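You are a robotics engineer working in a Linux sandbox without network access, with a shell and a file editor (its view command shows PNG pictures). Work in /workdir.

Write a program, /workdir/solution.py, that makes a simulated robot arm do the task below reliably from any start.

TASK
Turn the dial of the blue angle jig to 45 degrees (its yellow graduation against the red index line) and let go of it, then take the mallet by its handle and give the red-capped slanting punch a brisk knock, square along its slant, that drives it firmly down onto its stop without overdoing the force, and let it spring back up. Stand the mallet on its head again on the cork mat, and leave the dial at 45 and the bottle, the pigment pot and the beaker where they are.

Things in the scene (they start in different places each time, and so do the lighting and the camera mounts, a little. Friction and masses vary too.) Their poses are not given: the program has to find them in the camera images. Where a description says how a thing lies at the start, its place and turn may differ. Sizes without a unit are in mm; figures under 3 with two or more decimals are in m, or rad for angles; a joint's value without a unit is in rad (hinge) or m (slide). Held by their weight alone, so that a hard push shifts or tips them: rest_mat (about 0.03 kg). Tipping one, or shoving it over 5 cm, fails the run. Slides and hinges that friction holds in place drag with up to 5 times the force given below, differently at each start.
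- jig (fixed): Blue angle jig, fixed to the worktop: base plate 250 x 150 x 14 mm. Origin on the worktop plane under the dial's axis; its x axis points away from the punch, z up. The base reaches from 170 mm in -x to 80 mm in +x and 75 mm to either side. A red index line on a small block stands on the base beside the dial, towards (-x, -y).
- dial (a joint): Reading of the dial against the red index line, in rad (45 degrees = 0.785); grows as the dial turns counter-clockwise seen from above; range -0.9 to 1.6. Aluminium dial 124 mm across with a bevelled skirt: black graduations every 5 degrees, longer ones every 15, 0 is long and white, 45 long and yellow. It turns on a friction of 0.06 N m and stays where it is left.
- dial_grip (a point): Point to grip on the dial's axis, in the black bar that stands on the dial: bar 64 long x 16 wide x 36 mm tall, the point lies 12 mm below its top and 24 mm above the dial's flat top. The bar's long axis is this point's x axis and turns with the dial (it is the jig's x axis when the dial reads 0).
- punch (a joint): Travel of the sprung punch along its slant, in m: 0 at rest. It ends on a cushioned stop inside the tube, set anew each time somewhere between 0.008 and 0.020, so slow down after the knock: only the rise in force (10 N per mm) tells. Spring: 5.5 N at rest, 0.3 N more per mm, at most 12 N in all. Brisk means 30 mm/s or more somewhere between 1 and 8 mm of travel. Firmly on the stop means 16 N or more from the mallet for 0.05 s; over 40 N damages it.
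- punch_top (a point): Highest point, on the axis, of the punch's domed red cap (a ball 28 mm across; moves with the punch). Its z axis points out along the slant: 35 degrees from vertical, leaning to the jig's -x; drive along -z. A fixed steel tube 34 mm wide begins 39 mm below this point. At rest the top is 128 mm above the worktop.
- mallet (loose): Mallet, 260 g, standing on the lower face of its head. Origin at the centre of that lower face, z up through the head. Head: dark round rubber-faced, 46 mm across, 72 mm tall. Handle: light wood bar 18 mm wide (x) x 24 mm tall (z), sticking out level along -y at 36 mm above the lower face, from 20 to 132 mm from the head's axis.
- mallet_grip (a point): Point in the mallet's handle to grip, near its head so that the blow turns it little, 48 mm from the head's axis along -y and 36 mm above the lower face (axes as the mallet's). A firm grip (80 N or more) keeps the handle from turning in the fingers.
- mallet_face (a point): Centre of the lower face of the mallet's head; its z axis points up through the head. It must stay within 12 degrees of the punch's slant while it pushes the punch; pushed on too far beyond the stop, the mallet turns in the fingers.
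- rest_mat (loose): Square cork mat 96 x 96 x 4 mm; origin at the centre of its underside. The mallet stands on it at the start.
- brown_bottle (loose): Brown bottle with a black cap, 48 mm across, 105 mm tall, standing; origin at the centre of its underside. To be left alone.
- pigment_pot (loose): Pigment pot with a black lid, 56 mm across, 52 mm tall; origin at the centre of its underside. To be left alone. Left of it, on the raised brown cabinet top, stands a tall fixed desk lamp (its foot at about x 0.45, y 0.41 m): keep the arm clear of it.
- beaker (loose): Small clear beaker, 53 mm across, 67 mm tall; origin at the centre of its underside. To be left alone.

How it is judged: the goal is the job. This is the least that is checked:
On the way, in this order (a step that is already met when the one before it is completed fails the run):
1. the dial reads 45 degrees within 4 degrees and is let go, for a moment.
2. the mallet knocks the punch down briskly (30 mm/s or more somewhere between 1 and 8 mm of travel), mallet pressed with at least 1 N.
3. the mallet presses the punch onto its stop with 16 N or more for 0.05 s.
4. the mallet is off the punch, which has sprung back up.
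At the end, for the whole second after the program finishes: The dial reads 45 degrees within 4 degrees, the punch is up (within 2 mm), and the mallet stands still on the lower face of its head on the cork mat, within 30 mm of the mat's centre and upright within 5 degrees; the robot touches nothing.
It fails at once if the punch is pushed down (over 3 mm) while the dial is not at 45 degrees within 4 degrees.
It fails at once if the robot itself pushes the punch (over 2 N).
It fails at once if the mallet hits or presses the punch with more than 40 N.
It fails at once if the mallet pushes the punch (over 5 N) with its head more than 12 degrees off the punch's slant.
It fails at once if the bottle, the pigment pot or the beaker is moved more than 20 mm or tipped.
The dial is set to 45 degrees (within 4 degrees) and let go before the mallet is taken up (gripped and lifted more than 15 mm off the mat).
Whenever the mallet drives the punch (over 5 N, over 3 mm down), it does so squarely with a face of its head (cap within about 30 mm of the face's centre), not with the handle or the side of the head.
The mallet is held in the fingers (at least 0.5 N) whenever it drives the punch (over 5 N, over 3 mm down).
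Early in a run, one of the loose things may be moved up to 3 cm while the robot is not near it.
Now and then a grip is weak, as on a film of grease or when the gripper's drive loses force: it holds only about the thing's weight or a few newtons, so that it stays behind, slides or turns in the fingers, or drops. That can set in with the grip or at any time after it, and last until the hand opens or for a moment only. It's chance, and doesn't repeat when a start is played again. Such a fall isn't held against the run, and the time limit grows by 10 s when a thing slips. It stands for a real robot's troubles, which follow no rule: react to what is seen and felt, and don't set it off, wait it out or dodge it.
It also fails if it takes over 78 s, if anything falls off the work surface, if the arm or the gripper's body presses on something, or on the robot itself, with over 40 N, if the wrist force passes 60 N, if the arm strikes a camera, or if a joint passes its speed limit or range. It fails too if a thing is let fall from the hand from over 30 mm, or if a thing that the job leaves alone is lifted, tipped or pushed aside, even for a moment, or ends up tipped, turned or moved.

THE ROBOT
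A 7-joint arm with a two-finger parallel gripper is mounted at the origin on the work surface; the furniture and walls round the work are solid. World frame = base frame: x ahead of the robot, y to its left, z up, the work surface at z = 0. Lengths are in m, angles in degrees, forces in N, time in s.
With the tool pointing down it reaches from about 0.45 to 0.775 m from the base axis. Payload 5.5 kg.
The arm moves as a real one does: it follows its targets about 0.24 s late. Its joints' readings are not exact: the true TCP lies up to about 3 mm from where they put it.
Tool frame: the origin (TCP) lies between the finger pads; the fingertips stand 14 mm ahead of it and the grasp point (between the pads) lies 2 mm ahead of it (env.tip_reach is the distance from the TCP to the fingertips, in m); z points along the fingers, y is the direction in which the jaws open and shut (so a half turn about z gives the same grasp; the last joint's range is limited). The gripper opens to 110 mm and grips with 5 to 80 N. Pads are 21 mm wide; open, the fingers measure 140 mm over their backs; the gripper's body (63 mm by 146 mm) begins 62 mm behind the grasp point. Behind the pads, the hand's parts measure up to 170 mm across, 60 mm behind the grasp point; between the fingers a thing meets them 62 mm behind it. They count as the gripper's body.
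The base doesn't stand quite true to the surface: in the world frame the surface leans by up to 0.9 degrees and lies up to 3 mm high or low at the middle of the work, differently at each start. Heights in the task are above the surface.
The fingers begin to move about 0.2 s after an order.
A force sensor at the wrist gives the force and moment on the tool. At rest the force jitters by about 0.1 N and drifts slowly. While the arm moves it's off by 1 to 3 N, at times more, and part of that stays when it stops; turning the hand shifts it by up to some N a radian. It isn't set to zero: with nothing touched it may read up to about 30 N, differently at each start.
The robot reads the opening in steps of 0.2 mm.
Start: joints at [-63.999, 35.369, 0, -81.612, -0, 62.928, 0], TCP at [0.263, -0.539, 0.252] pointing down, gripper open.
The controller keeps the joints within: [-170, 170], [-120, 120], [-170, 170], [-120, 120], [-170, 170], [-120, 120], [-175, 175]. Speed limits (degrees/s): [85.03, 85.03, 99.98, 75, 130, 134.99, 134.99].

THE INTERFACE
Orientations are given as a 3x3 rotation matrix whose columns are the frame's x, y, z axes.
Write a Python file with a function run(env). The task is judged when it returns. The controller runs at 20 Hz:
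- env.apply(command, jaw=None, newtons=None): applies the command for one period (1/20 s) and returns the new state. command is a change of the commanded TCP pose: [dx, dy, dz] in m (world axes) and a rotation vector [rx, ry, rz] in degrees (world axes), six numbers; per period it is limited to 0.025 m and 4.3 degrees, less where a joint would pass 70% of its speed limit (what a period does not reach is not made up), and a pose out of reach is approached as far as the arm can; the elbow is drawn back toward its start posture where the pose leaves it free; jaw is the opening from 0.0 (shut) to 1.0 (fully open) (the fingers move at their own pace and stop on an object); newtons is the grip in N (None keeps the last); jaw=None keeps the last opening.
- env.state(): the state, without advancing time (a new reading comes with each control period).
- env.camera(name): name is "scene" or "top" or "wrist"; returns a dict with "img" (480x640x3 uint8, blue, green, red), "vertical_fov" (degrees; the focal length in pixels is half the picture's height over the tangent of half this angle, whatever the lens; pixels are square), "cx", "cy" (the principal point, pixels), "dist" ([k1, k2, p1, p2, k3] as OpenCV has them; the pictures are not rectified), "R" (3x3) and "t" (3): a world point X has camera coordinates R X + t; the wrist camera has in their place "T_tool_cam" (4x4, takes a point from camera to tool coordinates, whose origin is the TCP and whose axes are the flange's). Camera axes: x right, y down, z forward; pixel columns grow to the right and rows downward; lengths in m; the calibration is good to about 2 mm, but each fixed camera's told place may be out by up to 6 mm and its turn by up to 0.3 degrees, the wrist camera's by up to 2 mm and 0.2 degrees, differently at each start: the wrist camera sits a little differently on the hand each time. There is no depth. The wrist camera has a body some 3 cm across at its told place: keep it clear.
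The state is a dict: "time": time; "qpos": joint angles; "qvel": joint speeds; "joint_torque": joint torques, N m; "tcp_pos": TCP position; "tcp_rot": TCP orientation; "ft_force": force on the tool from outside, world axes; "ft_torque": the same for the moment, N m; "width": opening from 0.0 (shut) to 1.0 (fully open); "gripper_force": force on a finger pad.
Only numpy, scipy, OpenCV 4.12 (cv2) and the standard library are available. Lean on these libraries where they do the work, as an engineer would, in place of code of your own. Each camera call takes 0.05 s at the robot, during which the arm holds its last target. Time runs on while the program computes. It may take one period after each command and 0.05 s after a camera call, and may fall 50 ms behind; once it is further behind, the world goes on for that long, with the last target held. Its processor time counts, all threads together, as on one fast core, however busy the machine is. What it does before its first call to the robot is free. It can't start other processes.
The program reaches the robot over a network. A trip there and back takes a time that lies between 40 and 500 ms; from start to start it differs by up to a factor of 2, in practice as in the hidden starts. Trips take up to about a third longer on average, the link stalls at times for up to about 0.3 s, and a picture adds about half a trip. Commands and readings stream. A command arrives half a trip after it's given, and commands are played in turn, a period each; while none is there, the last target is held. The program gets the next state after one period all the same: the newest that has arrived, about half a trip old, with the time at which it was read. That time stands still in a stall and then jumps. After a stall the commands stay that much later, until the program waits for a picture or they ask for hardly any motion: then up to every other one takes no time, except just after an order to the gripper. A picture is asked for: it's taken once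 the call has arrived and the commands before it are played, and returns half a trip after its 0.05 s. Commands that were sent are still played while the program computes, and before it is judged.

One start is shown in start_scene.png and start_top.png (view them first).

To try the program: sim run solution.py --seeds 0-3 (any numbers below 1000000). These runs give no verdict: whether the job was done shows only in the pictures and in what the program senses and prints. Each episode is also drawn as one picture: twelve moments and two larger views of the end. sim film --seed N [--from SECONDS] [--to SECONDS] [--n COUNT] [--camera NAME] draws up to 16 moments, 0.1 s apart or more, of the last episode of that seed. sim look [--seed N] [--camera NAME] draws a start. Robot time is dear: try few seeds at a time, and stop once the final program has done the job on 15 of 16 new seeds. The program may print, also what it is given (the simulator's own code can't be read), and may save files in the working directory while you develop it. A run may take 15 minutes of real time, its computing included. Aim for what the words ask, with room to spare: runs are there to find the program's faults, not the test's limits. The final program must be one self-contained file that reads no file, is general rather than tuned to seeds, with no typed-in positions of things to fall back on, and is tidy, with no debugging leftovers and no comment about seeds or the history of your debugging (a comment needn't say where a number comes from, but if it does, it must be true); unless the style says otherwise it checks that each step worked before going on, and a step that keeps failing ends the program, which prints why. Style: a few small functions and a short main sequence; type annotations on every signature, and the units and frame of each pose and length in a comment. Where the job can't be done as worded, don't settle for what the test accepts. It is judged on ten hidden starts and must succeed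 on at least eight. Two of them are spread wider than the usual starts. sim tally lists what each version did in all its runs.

View /workdir/start_scene.png

View /workdir/start_top.png

```bash
cd /workdir; ls -la; sim --help; sim run --help; sim look --help; sim film --help; nproc; python3 -V
```

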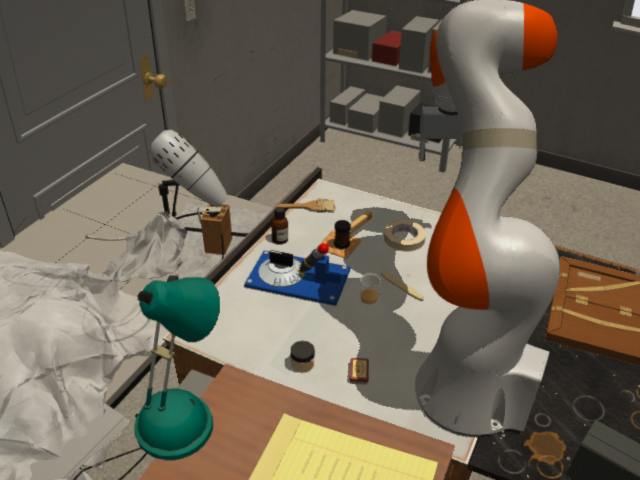

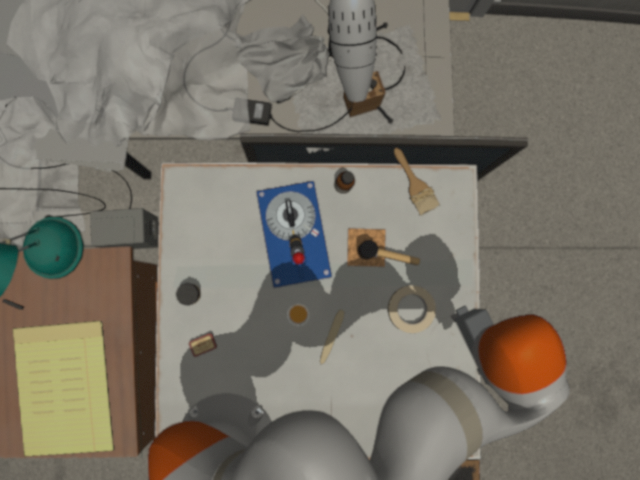

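```text
total 764
drwxr-xr-x  3 agent agent   4096 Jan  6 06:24 .
drwxr-xr-x 23 root  root    4096 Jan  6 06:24 ..
drwxr-xr-x  2 agent agent   4096 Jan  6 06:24 pics
-rw-r--r--  1 agent agent 413653 Jan  1  1970 start_scene.png
-rw-r--r--  1 agent agent 355530 Jan  1  1970 start_top.png
usage: sim [-h] {run,look,film,tally} ...

positional arguments:
  {run,look,film,tally}

options:
  -h, --help            show this help message and exit
usage: sim run [-h] [--seeds SEEDS] [--film] program

positional arguments:
  program

options:
  -h, --help     show this help message and exit
  --seeds SEEDS
  --film
usage: sim look [-h] [--seed SEED] [--camera CAMERA]

options:
  -h, --help       show this help message and exit
  --seed SEED
  --camera CAMERA
usage: sim film [-h] [--seed SEED] [--from START] [--to STOP] [--n N]
                [--camera CAMERA]

options:
  -h, --help       show this help message and exit
  --seed SEED
  --from START
  --to STOP
  --n N
  --camera CAMERA
4
Python 3.13.15
```

```bash
cd /workdir; for s in 1 2 3 4 5 6 7 8; do sim look --seed $s --camera top; done; sim look --seed 1 --camera wrist; ls pics; sim tally
```

```text
picture: /workdir/pics/look_1.png
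picture: /workdir/pics/look_2.png
picture: /workdir/pics/look_3.png
picture: /workdir/pics/look_4.png
picture: /workdir/pics/look_5.png
picture: /workdir/pics/look_6.png
picture: /workdir/pics/look_7.png
picture: /workdir/pics/look_8.png
picture: /workdir/pics/look_9.png
look_1.png
look_2.png
look_3.png
look_4.png
look_5.png
look_6.png
look_7.png
look_8.png
look_9.png
no runs yet
```

```bash
cd /workdir; python3 -c "
import cv2,numpy as np
ims=[cv2.imread(f'pics/look_{i}.png') for i in range(1,10)]
print([i.shape for i in ims])
c=[cv2.resize(i[120:420,130:530],None,fx=1.5,fy=1.5,interpolation=cv2.INTER_CUBIC) for i in ims]
cv2.imwrite('m.png',np.vstack([np.hstack(c[i:i+3]) for i in (0,3,6)]))"
```

View /workdir/m.png

View /workdir/pics/look_9.png

```text
[(480, 640, 3), (480, 640, 3), (480, 640, 3), (480, 640, 3), (480, 640, 3), (480, 640, 3), (480, 640, 3), (480, 640, 3), (480, 640, 3)]
```

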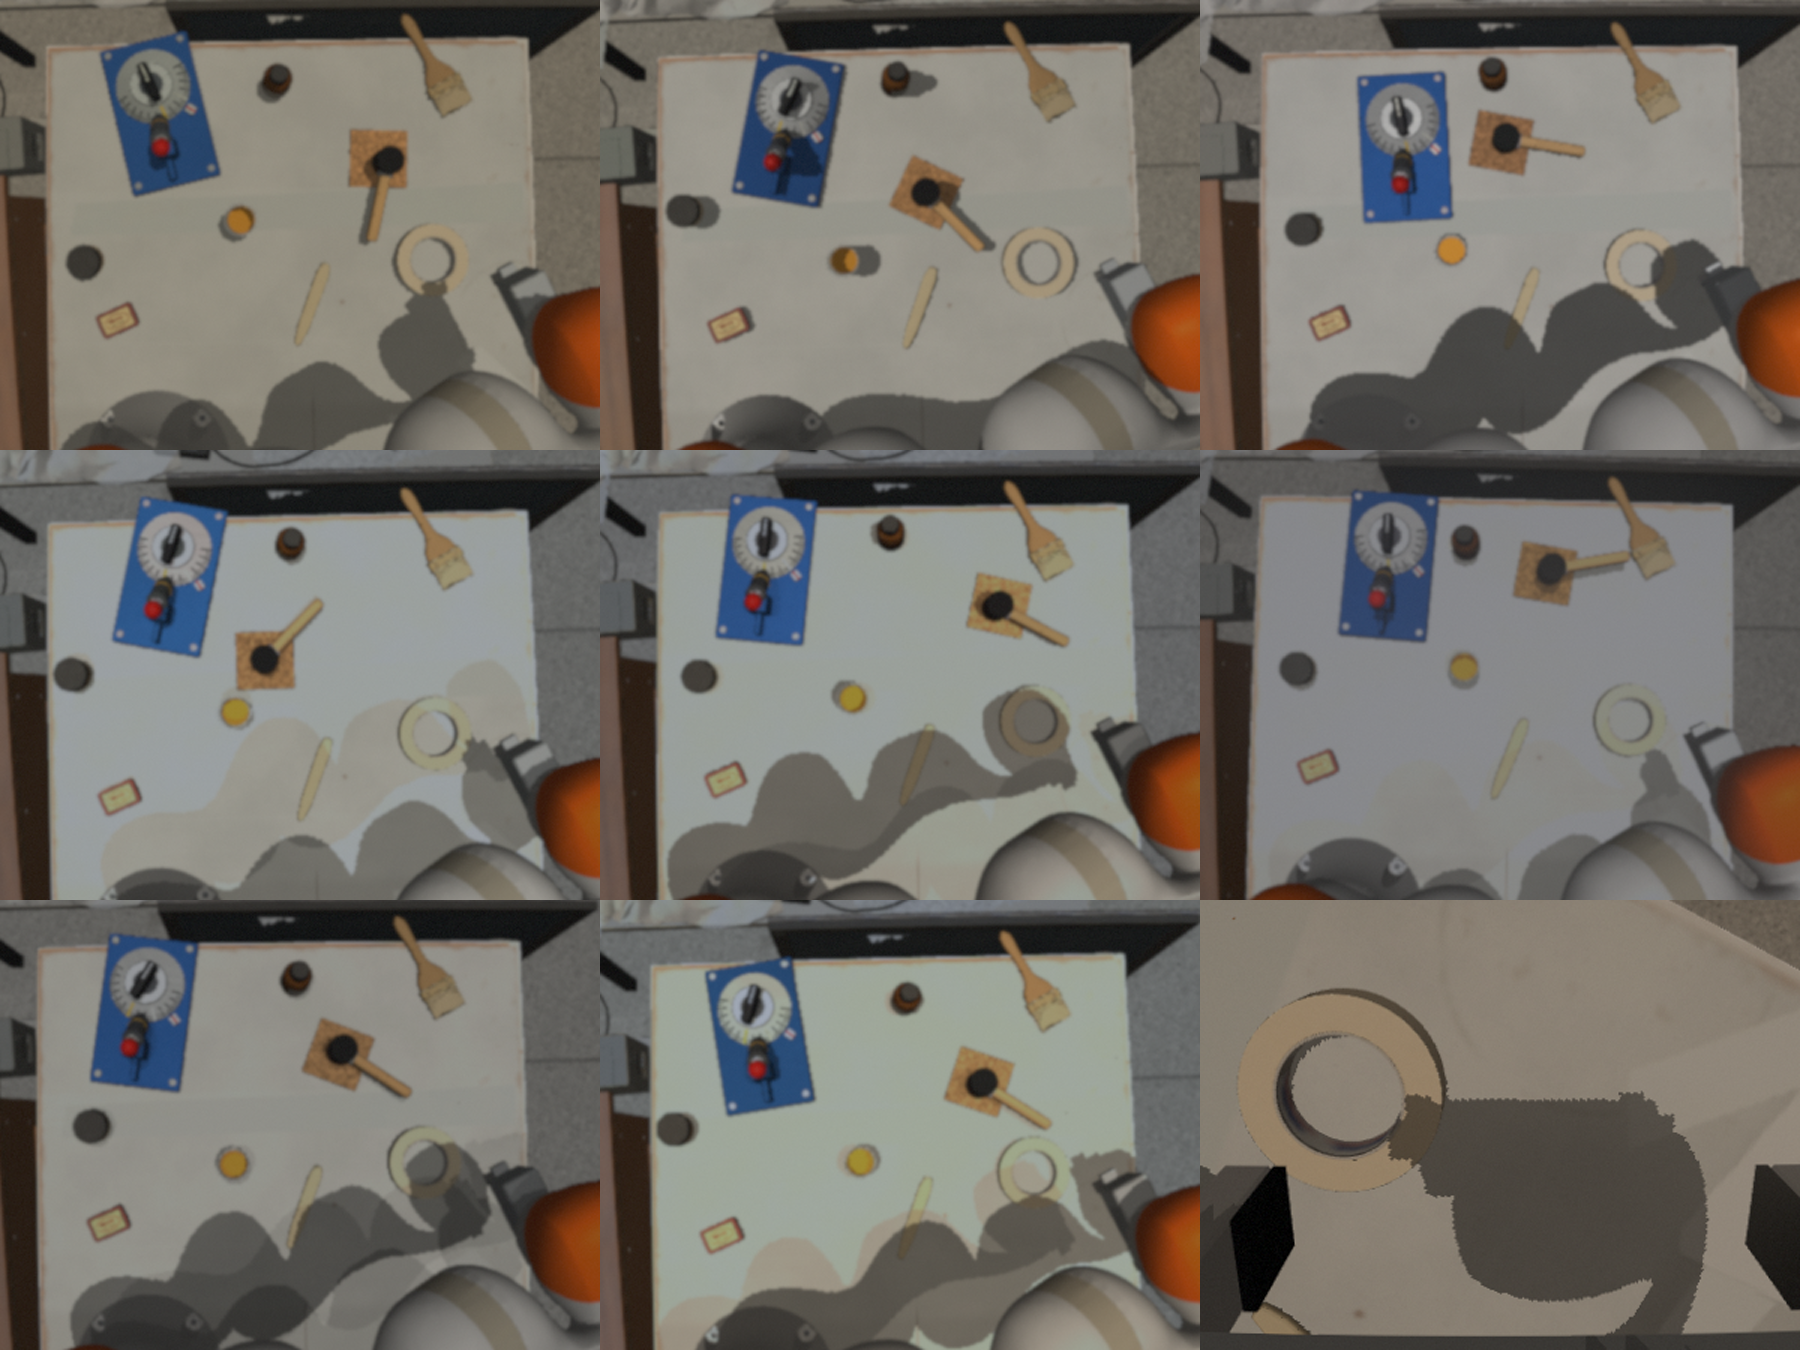

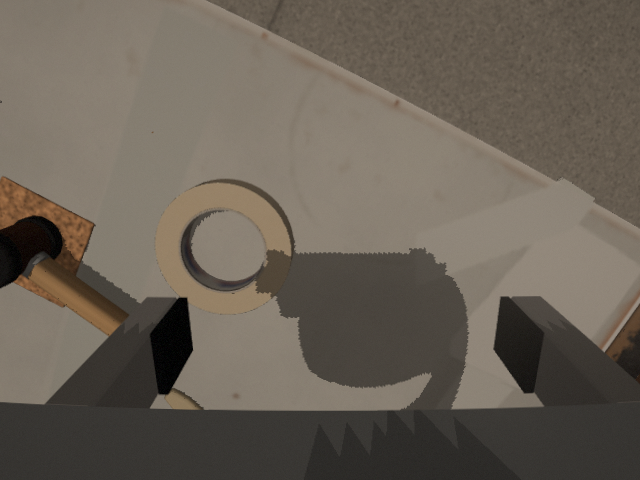

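```bash
cd /workdir; mkdir -p d; cat > probe.py <<'E'
import numpy as np, cv2, pickle, time
from scipy.spatial.transform import Rotation as Rot
def run(env):
    np.set_printoptions(precision=4,suppress=True,linewidth=150)
    s=env.state(); print(s, env.tip_reach, [a for a in dir(env) if a[0]!='_'])
    out={'pics':[],'log':[]}
    for n in ('scene','top','wrist'):
        c=env.camera(n); out[n]=c; print(n,{k:v for k,v in c.items() if k!='img'}, env.state()['time'])
    P=[np.array(s['tcp_pos']),np.array(s['tcp_rot'])]
    def go(p,R,T):
        p0,R0=P; rv=Rot.from_matrix(R@R0.T).as_rotvec(degrees=True); n=int(T*20); u0=0
        for i in range(1,n+1):
            t=i/n; u=t*t*(3-2*t)
            st=env.apply(np.r_[(p-p0)*(u-u0),rv*(u-u0)]); u0=u; out['log'].append((p0+(p-p0)*u,st))
        P[:]=p,R
        for i in range(14): out['log'].append((p,env.apply(np.zeros(6))))
        c=env.camera('wrist'); st=env.state(); out['pics'].append((c,st)); print(p,st['tcp_pos'],st['qpos'],st['time'],st['ft_force'],st['ft_torque'])
    R0=P[1].copy()
    Rz=lambda a:Rot.from_euler('z',a,degrees=True).as_matrix()
    go(np.array([.52,-.25,.25]),Rz(64)@R0,2.5)
    go(np.array([.55,0,.25]),Rz(64)@R0,2)
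    go(np.array([.60,0,.18]),Rz(64)@R0,1.5)
    go(np.array([.62,0,.2]),Rz(154)@R0,2)
    pickle.dump(out,open(f'd/probe_{int(time.time()*1000)%100000000}.pk','wb'))
E
sim run probe.py --seeds 1; ls d
```

```text
seed 1: ran (13.46 s)
  peaks (forces smoothed over 0.04 s; joint_speed as a share of its limit): {'wrist_N': 0.75, 'joint_speed': 0.45}
  printed:
    {'time': 0.0, 'qpos': array([-63.9991,  35.3694,   0.0003, -81.6131,   0.0004,  62.9287,  -0.0006]), 'qvel': array([-0.0749,  0.0091,  0.0946,  0.0887,  0.0593,  0.1087,  0.0456]), 'joint_torque': array([  0.6966, -59.9757,  -0.1692,  24.7793,  -0.5769,  -0.0044,   0.0166]), 'tcp_pos': array([ 0.263 , -0.5393,  0.2515]), 'tcp_rot': array([[-0.4384,  0.8988,  0.0007],
           [ 0.8988,  0.4384, -0.0014],
           [-0.0016,  0.    , -1.    ]]), 'ft_force': array([ 1.3377, -8.4499, -3.843 ]), 'ft_torque': array([-0.1031, -0.0246,  0.0028]), 'gripper_force': 0.0, 'width': 0.9999095022624435} 0.014 ['Unreachable', 'apply', 'camera', 'state', 'tip_reach']
    scene {'vertical_fov': 42.33865983391421, 'cx': 314.86395502305294, 'cy': 233.3102696500617, 'dist': array([-0.1701,  0.    ,  0.    ,  0.    ,  0.    ]), 'R': array([[-0.8871, -0.4615,  0.0075],
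           [-0.2898,  0.5443, -0.7872],
           [ 0.3593, -0.7005, -0.6166]]), 't': array([0.3686, 0.3168, 1.3167])} 0.1333
    top {'vertical_fov': 46.010126552634006, 'cx': 314.72923490502, 'cy': 237.20528810085793, 'dist': array([-0.1236,  0.    ,  0.    ,  0.    ,  0.    ]), 'R': array([[-0.0192, -0.9998,  0.0067],
           [-0.9991,  0.0189, -0.0392],
           [ 0.039 , -0.0074, -0.9992]]), 't': array([-0.1917,  0.4723,  1.3891])} 0.3167
    wrist {'vertical_fov': 58.474591422217095, 'cx': 326.6968449872353, 'cy': 237.73569831918624, 'dist': array([-0.0784,  0.    ,  0.    ,  0.    ,  0.    ]), 'T_tool_cam': array([[-0.0003,  0.9608,  0.2774, -0.0721],
           [-1.    , -0.0003,  0.    ,  0.0082],
           [ 0.0001, -0.2774,  0.9608, -0.1237],
           [ 0.    ,  0.    ,  0.    ,  1.    ]])} 0.5083
    [ 0.52 -0.25  0.25] [ 0.52   -0.2501  0.25  ] [-32.4878  32.997    9.8287 -86.3304  -6.0536  61.1101 -21.2898] 3.925 [ 1.7186 -7.6462 -4.0174] [-0.0626 -0.0788  0.1071]
    [0.55 0.   0.25] [ 0.55 -0.    0.25] [ -4.2332  29.5948   5.8169 -91.5217  -3.3501  58.9617   2.552 ] 6.8167 [ 1.6664 -7.6923 -3.9686] [-0.0603 -0.0747  0.1083]
    [0.6  0.   0.18] [ 0.6  -0.    0.18] [ -1.5567  40.4572   2.3428 -84.6911  -1.861   54.8002   1.2962] 9.2167 [ 1.6014 -7.6765 -3.7164] [-0.0603 -0.0806  0.115 ]
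    [0.62 0.   0.2 ] [ 0.62 -0.    0.2 ] [ -8.0424  41.8844  12.6646 -79.7155  -9.6775  59.4621 -83.5853] 12.1167 [ 0.8632 -7.3198 -3.9525] [ 0.0189 -0.0329  0.0574]
seed 1 drawn, picture: /workdir/pics/film_1_1.png
1 run
probe_16801485.pk
```

```bash
cd /workdir; python3 -c "
import cv2,numpy as np,pickle,glob
o=pickle.load(open(glob.glob('d/probe*')[0],'rb'))
c=[p[0]['img'] for p in o['pics']]
cv2.imwrite('m.png',np.vstack([np.hstack(c[:2]),np.hstack(c[2:])]))
np.set_printoptions(precision=4,suppress=True,linewidth=150)
for p,s in o['log'][:66]: print(round(s['time'],3),p,s['tcp_pos'],s['ft_force'])
"
```

View /workdir/m.png

View /workdir/pics/film_1_1.png

```text
0.55 [ 0.2633 -0.5389  0.2515] [ 0.263  -0.5393  0.2515] [ 1.3322 -8.447  -3.6586]
0.608 [ 0.2642 -0.5379  0.2515] [ 0.263  -0.5393  0.2515] [ 1.337  -8.406  -4.0509]
0.642 [ 0.2657 -0.5363  0.2515] [ 0.263  -0.5393  0.2515] [ 1.3383 -8.4068 -3.8162]
0.708 [ 0.2677 -0.534   0.2515] [ 0.2631 -0.5393  0.2515] [ 1.2736 -8.4914 -4.0214]
0.758 [ 0.2702 -0.5312  0.2515] [ 0.2632 -0.5392  0.2515] [ 1.0151 -8.4295 -4.193 ]
0.808 [ 0.2732 -0.5278  0.2514] [ 0.2634 -0.5388  0.2515] [ 1.0092 -8.8012 -3.7375]
0.85 [ 0.2767 -0.5238  0.2514] [ 0.2638 -0.5383  0.2515] [ 0.6659 -8.9788 -4.0103]
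0.908 [ 0.2807 -0.5194  0.2514] [ 0.2649 -0.5372  0.2515] [ 0.8053 -8.1826 -4.3449]
0.958 [ 0.285  -0.5145  0.2514] [ 0.2663 -0.5357  0.2515] [ 1.5903 -8.8449 -4.3855]
1.008 [ 0.2898 -0.5092  0.2513] [ 0.268  -0.5336  0.2514] [ 0.4164 -9.289  -3.2948]
1.058 [ 0.2949 -0.5034  0.2513] [ 0.2703 -0.5311  0.2514] [-0.1623 -9.5152 -3.195 ]
1.108 [ 0.3003 -0.4973  0.2513] [ 0.273  -0.5281  0.2514] [ 0.0665 -8.5905 -4.4215]
1.158 [ 0.3061 -0.4908  0.2512] [ 0.2763 -0.5245  0.2514] [-0.232  -9.6246 -5.4512]
1.208 [ 0.3122 -0.4839  0.2512] [ 0.2799 -0.5205  0.2514] [ 1.1654 -8.5107 -5.1704]
1.258 [ 0.3185 -0.4768  0.2512] [ 0.284  -0.516   0.2514] [ 1.0376 -7.877  -4.2091]
1.308 [ 0.3251 -0.4694  0.2511] [ 0.2884 -0.511   0.2514] [ 0.3084 -8.2705 -2.2294]
1.358 [ 0.3319 -0.4617  0.2511] [ 0.2933 -0.5057  0.2513] [ 1.97   -8.7142 -3.1101]
1.408 [ 0.339  -0.4538  0.2511] [ 0.2985 -0.4999  0.2513] [ 2.2395 -8.2475 -4.1213]
1.458 [ 0.3461 -0.4457  0.251 ] [ 0.304  -0.4937  0.2513] [ 2.1988 -6.9888 -5.1181]
1.467 [ 0.3535 -0.4374  0.251 ] [ 0.3049 -0.4927  0.2513] [ 1.7469 -7.3356 -5.3012]
1.558 [ 0.3609 -0.429   0.2509] [ 0.316  -0.4804  0.2512] [ 0.5953 -8.2805 -3.7455]
1.6 [ 0.3685 -0.4205  0.2509] [ 0.3213 -0.4745  0.2512] [ 0.0477 -5.9828 -5.6664]
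1.658 [ 0.3761 -0.4119  0.2508] [ 0.3289 -0.466   0.2511] [ 0.5307 -6.1519 -4.7615]
1.708 [ 0.3838 -0.4033  0.2508] [ 0.3355 -0.4586  0.2511] [ 0.1714 -9.0763 -4.902 ]
1.758 [ 0.3915 -0.3946  0.2507] [ 0.3422 -0.4511  0.251 ] [-0.0627 -8.6903 -3.9576]
1.8 [ 0.3992 -0.386   0.2507] [ 0.3481 -0.4446  0.251 ] [-0.0128 -6.958  -1.8959]
1.858 [ 0.4069 -0.3773  0.2507] [ 0.3564 -0.4353  0.2509] [ 1.2336 -7.309   0.0937]
1.908 [ 0.4145 -0.3687  0.2506] [ 0.3638 -0.4271  0.2509] [ 2.321  -7.1461 -2.5304]
1.958 [ 0.4221 -0.3602  0.2506] [ 0.3712 -0.4187  0.2508] [ 1.5982 -7.9447 -4.4196]
2.008 [ 0.4295 -0.3518  0.2505] [ 0.3787 -0.4103  0.2508] [ 1.5163 -8.479  -4.4161]
2.058 [ 0.4369 -0.3436  0.2505] [ 0.3863 -0.4018  0.2508] [-0.0116 -7.6419 -3.4458]
2.108 [ 0.4441 -0.3355  0.2504] [ 0.3939 -0.3932  0.2507] [ 0.5104 -7.2349 -4.3562]
2.158 [ 0.4511 -0.3276  0.2504] [ 0.4015 -0.3847  0.2507] [ 3.2791 -6.6266 -4.9516]
2.208 [ 0.4579 -0.3199  0.2504] [ 0.4091 -0.3762  0.2506] [ 3.0549 -5.5952 -4.9565]
2.258 [ 0.4645 -0.3125  0.2503] [ 0.4166 -0.3677  0.2506] [ 3.9144 -6.5248 -3.9795]
2.308 [ 0.4708 -0.3053  0.2503] [ 0.424  -0.3594  0.2506] [ 3.4676 -7.7827 -2.4089]
2.358 [ 0.4769 -0.2985  0.2503] [ 0.4313 -0.3511  0.2505] [ 1.5602 -7.4896 -2.9988]
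2.408 [ 0.4827 -0.292   0.2502] [ 0.4385 -0.343   0.2505] [ 2.1555 -9.0379 -2.8372]
2.45 [ 0.4882 -0.2858  0.2502] [ 0.4444 -0.3363  0.2504] [ 1.4949 -9.5072 -3.2565]
2.5 [ 0.4933 -0.2801  0.2502] [ 0.4513 -0.3285  0.2504] [ 3.016  -6.6503 -3.5666]
2.558 [ 0.498  -0.2747  0.2501] [ 0.4591 -0.3197  0.2503] [ 1.9384 -6.2833 -5.5495]
2.608 [ 0.5024 -0.2698  0.2501] [ 0.4655 -0.3124  0.2503] [ 1.5933 -7.2016 -1.8493]
2.658 [ 0.5063 -0.2654  0.2501] [ 0.4717 -0.3054  0.2503] [ 2.4149 -7.3099 -1.606 ]
2.708 [ 0.5098 -0.2615  0.2501] [ 0.4776 -0.2987  0.2503] [ 2.301  -9.6513 -3.1633]
2.758 [ 0.5128 -0.2581  0.25  ] [ 0.4831 -0.2924  0.2502] [ 0.8893 -7.9713 -1.365 ]
2.808 [ 0.5153 -0.2553  0.25  ] [ 0.4884 -0.2864  0.2502] [ 1.4483 -7.813  -2.4444]
2.858 [ 0.5173 -0.253   0.25  ] [ 0.4933 -0.2808  0.2502] [ 2.9547 -6.9236 -4.6708]
2.908 [ 0.5188 -0.2514  0.25  ] [ 0.4979 -0.2756  0.2501] [ 1.6341 -7.8941 -4.106 ]
2.95 [ 0.5197 -0.2503  0.25  ] [ 0.5013 -0.2716  0.2501] [ 0.3713 -7.9622 -3.5204]
3.0 [ 0.52 -0.25  0.25] [ 0.5051 -0.2673  0.2501] [ 0.9162 -7.7876 -4.1108]
3.058 [ 0.52 -0.25  0.25] [ 0.509  -0.2628  0.2501] [ 1.5885 -8.1957 -4.737 ]
3.108 [ 0.52 -0.25  0.25] [ 0.5117 -0.2596  0.2501] [ 2.4906 -8.2199 -4.1722]
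3.15 [ 0.52 -0.25  0.25] [ 0.5137 -0.2573  0.2501] [ 2.445  -7.0406 -3.2089]
3.208 [ 0.52 -0.25  0.25] [ 0.5159 -0.2549  0.2501] [ 2.9582 -7.5149 -5.2517]
3.258 [ 0.52 -0.25  0.25] [ 0.5172 -0.2533  0.2501] [ 2.5219 -6.9247 -4.347 ]
3.308 [ 0.52 -0.25  0.25] [ 0.5181 -0.2522  0.25  ] [ 1.6621 -6.98   -4.0725]
3.358 [ 0.52 -0.25  0.25] [ 0.5187 -0.2515  0.25  ] [ 0.9993 -7.502  -4.0291]
3.4 [ 0.52 -0.25  0.25] [ 0.5191 -0.251   0.25  ] [ 1.8455 -7.785  -3.6451]
3.458 [ 0.52 -0.25  0.25] [ 0.5194 -0.2507  0.25  ] [ 1.6171 -7.7069 -3.5548]
3.508 [ 0.52 -0.25  0.25] [ 0.5196 -0.2504  0.25  ] [ 1.3842 -7.5611 -3.8409]
3.542 [ 0.52 -0.25  0.25] [ 0.5197 -0.2504  0.25  ] [ 1.4719 -7.6125 -4.2261]
3.608 [ 0.52 -0.25  0.25] [ 0.5198 -0.2502  0.25  ] [ 1.778  -7.4942 -4.0912]
3.658 [ 0.52 -0.25  0.25] [ 0.5199 -0.2501  0.25  ] [ 1.7049 -7.6784 -4.1343]
3.708 [ 0.52 -0.25  0.25] [ 0.5199 -0.2501  0.25  ] [ 1.822  -7.5548 -4.1338]
3.967 [ 0.5201 -0.2495  0.25  ] [ 0.52 -0.25  0.25] [ 1.8343 -7.5644 -4.0493]
4.025 [ 0.5202 -0.2482  0.25  ] [ 0.52 -0.25  0.25] [ 1.4945 -7.6518 -4.0076]
```

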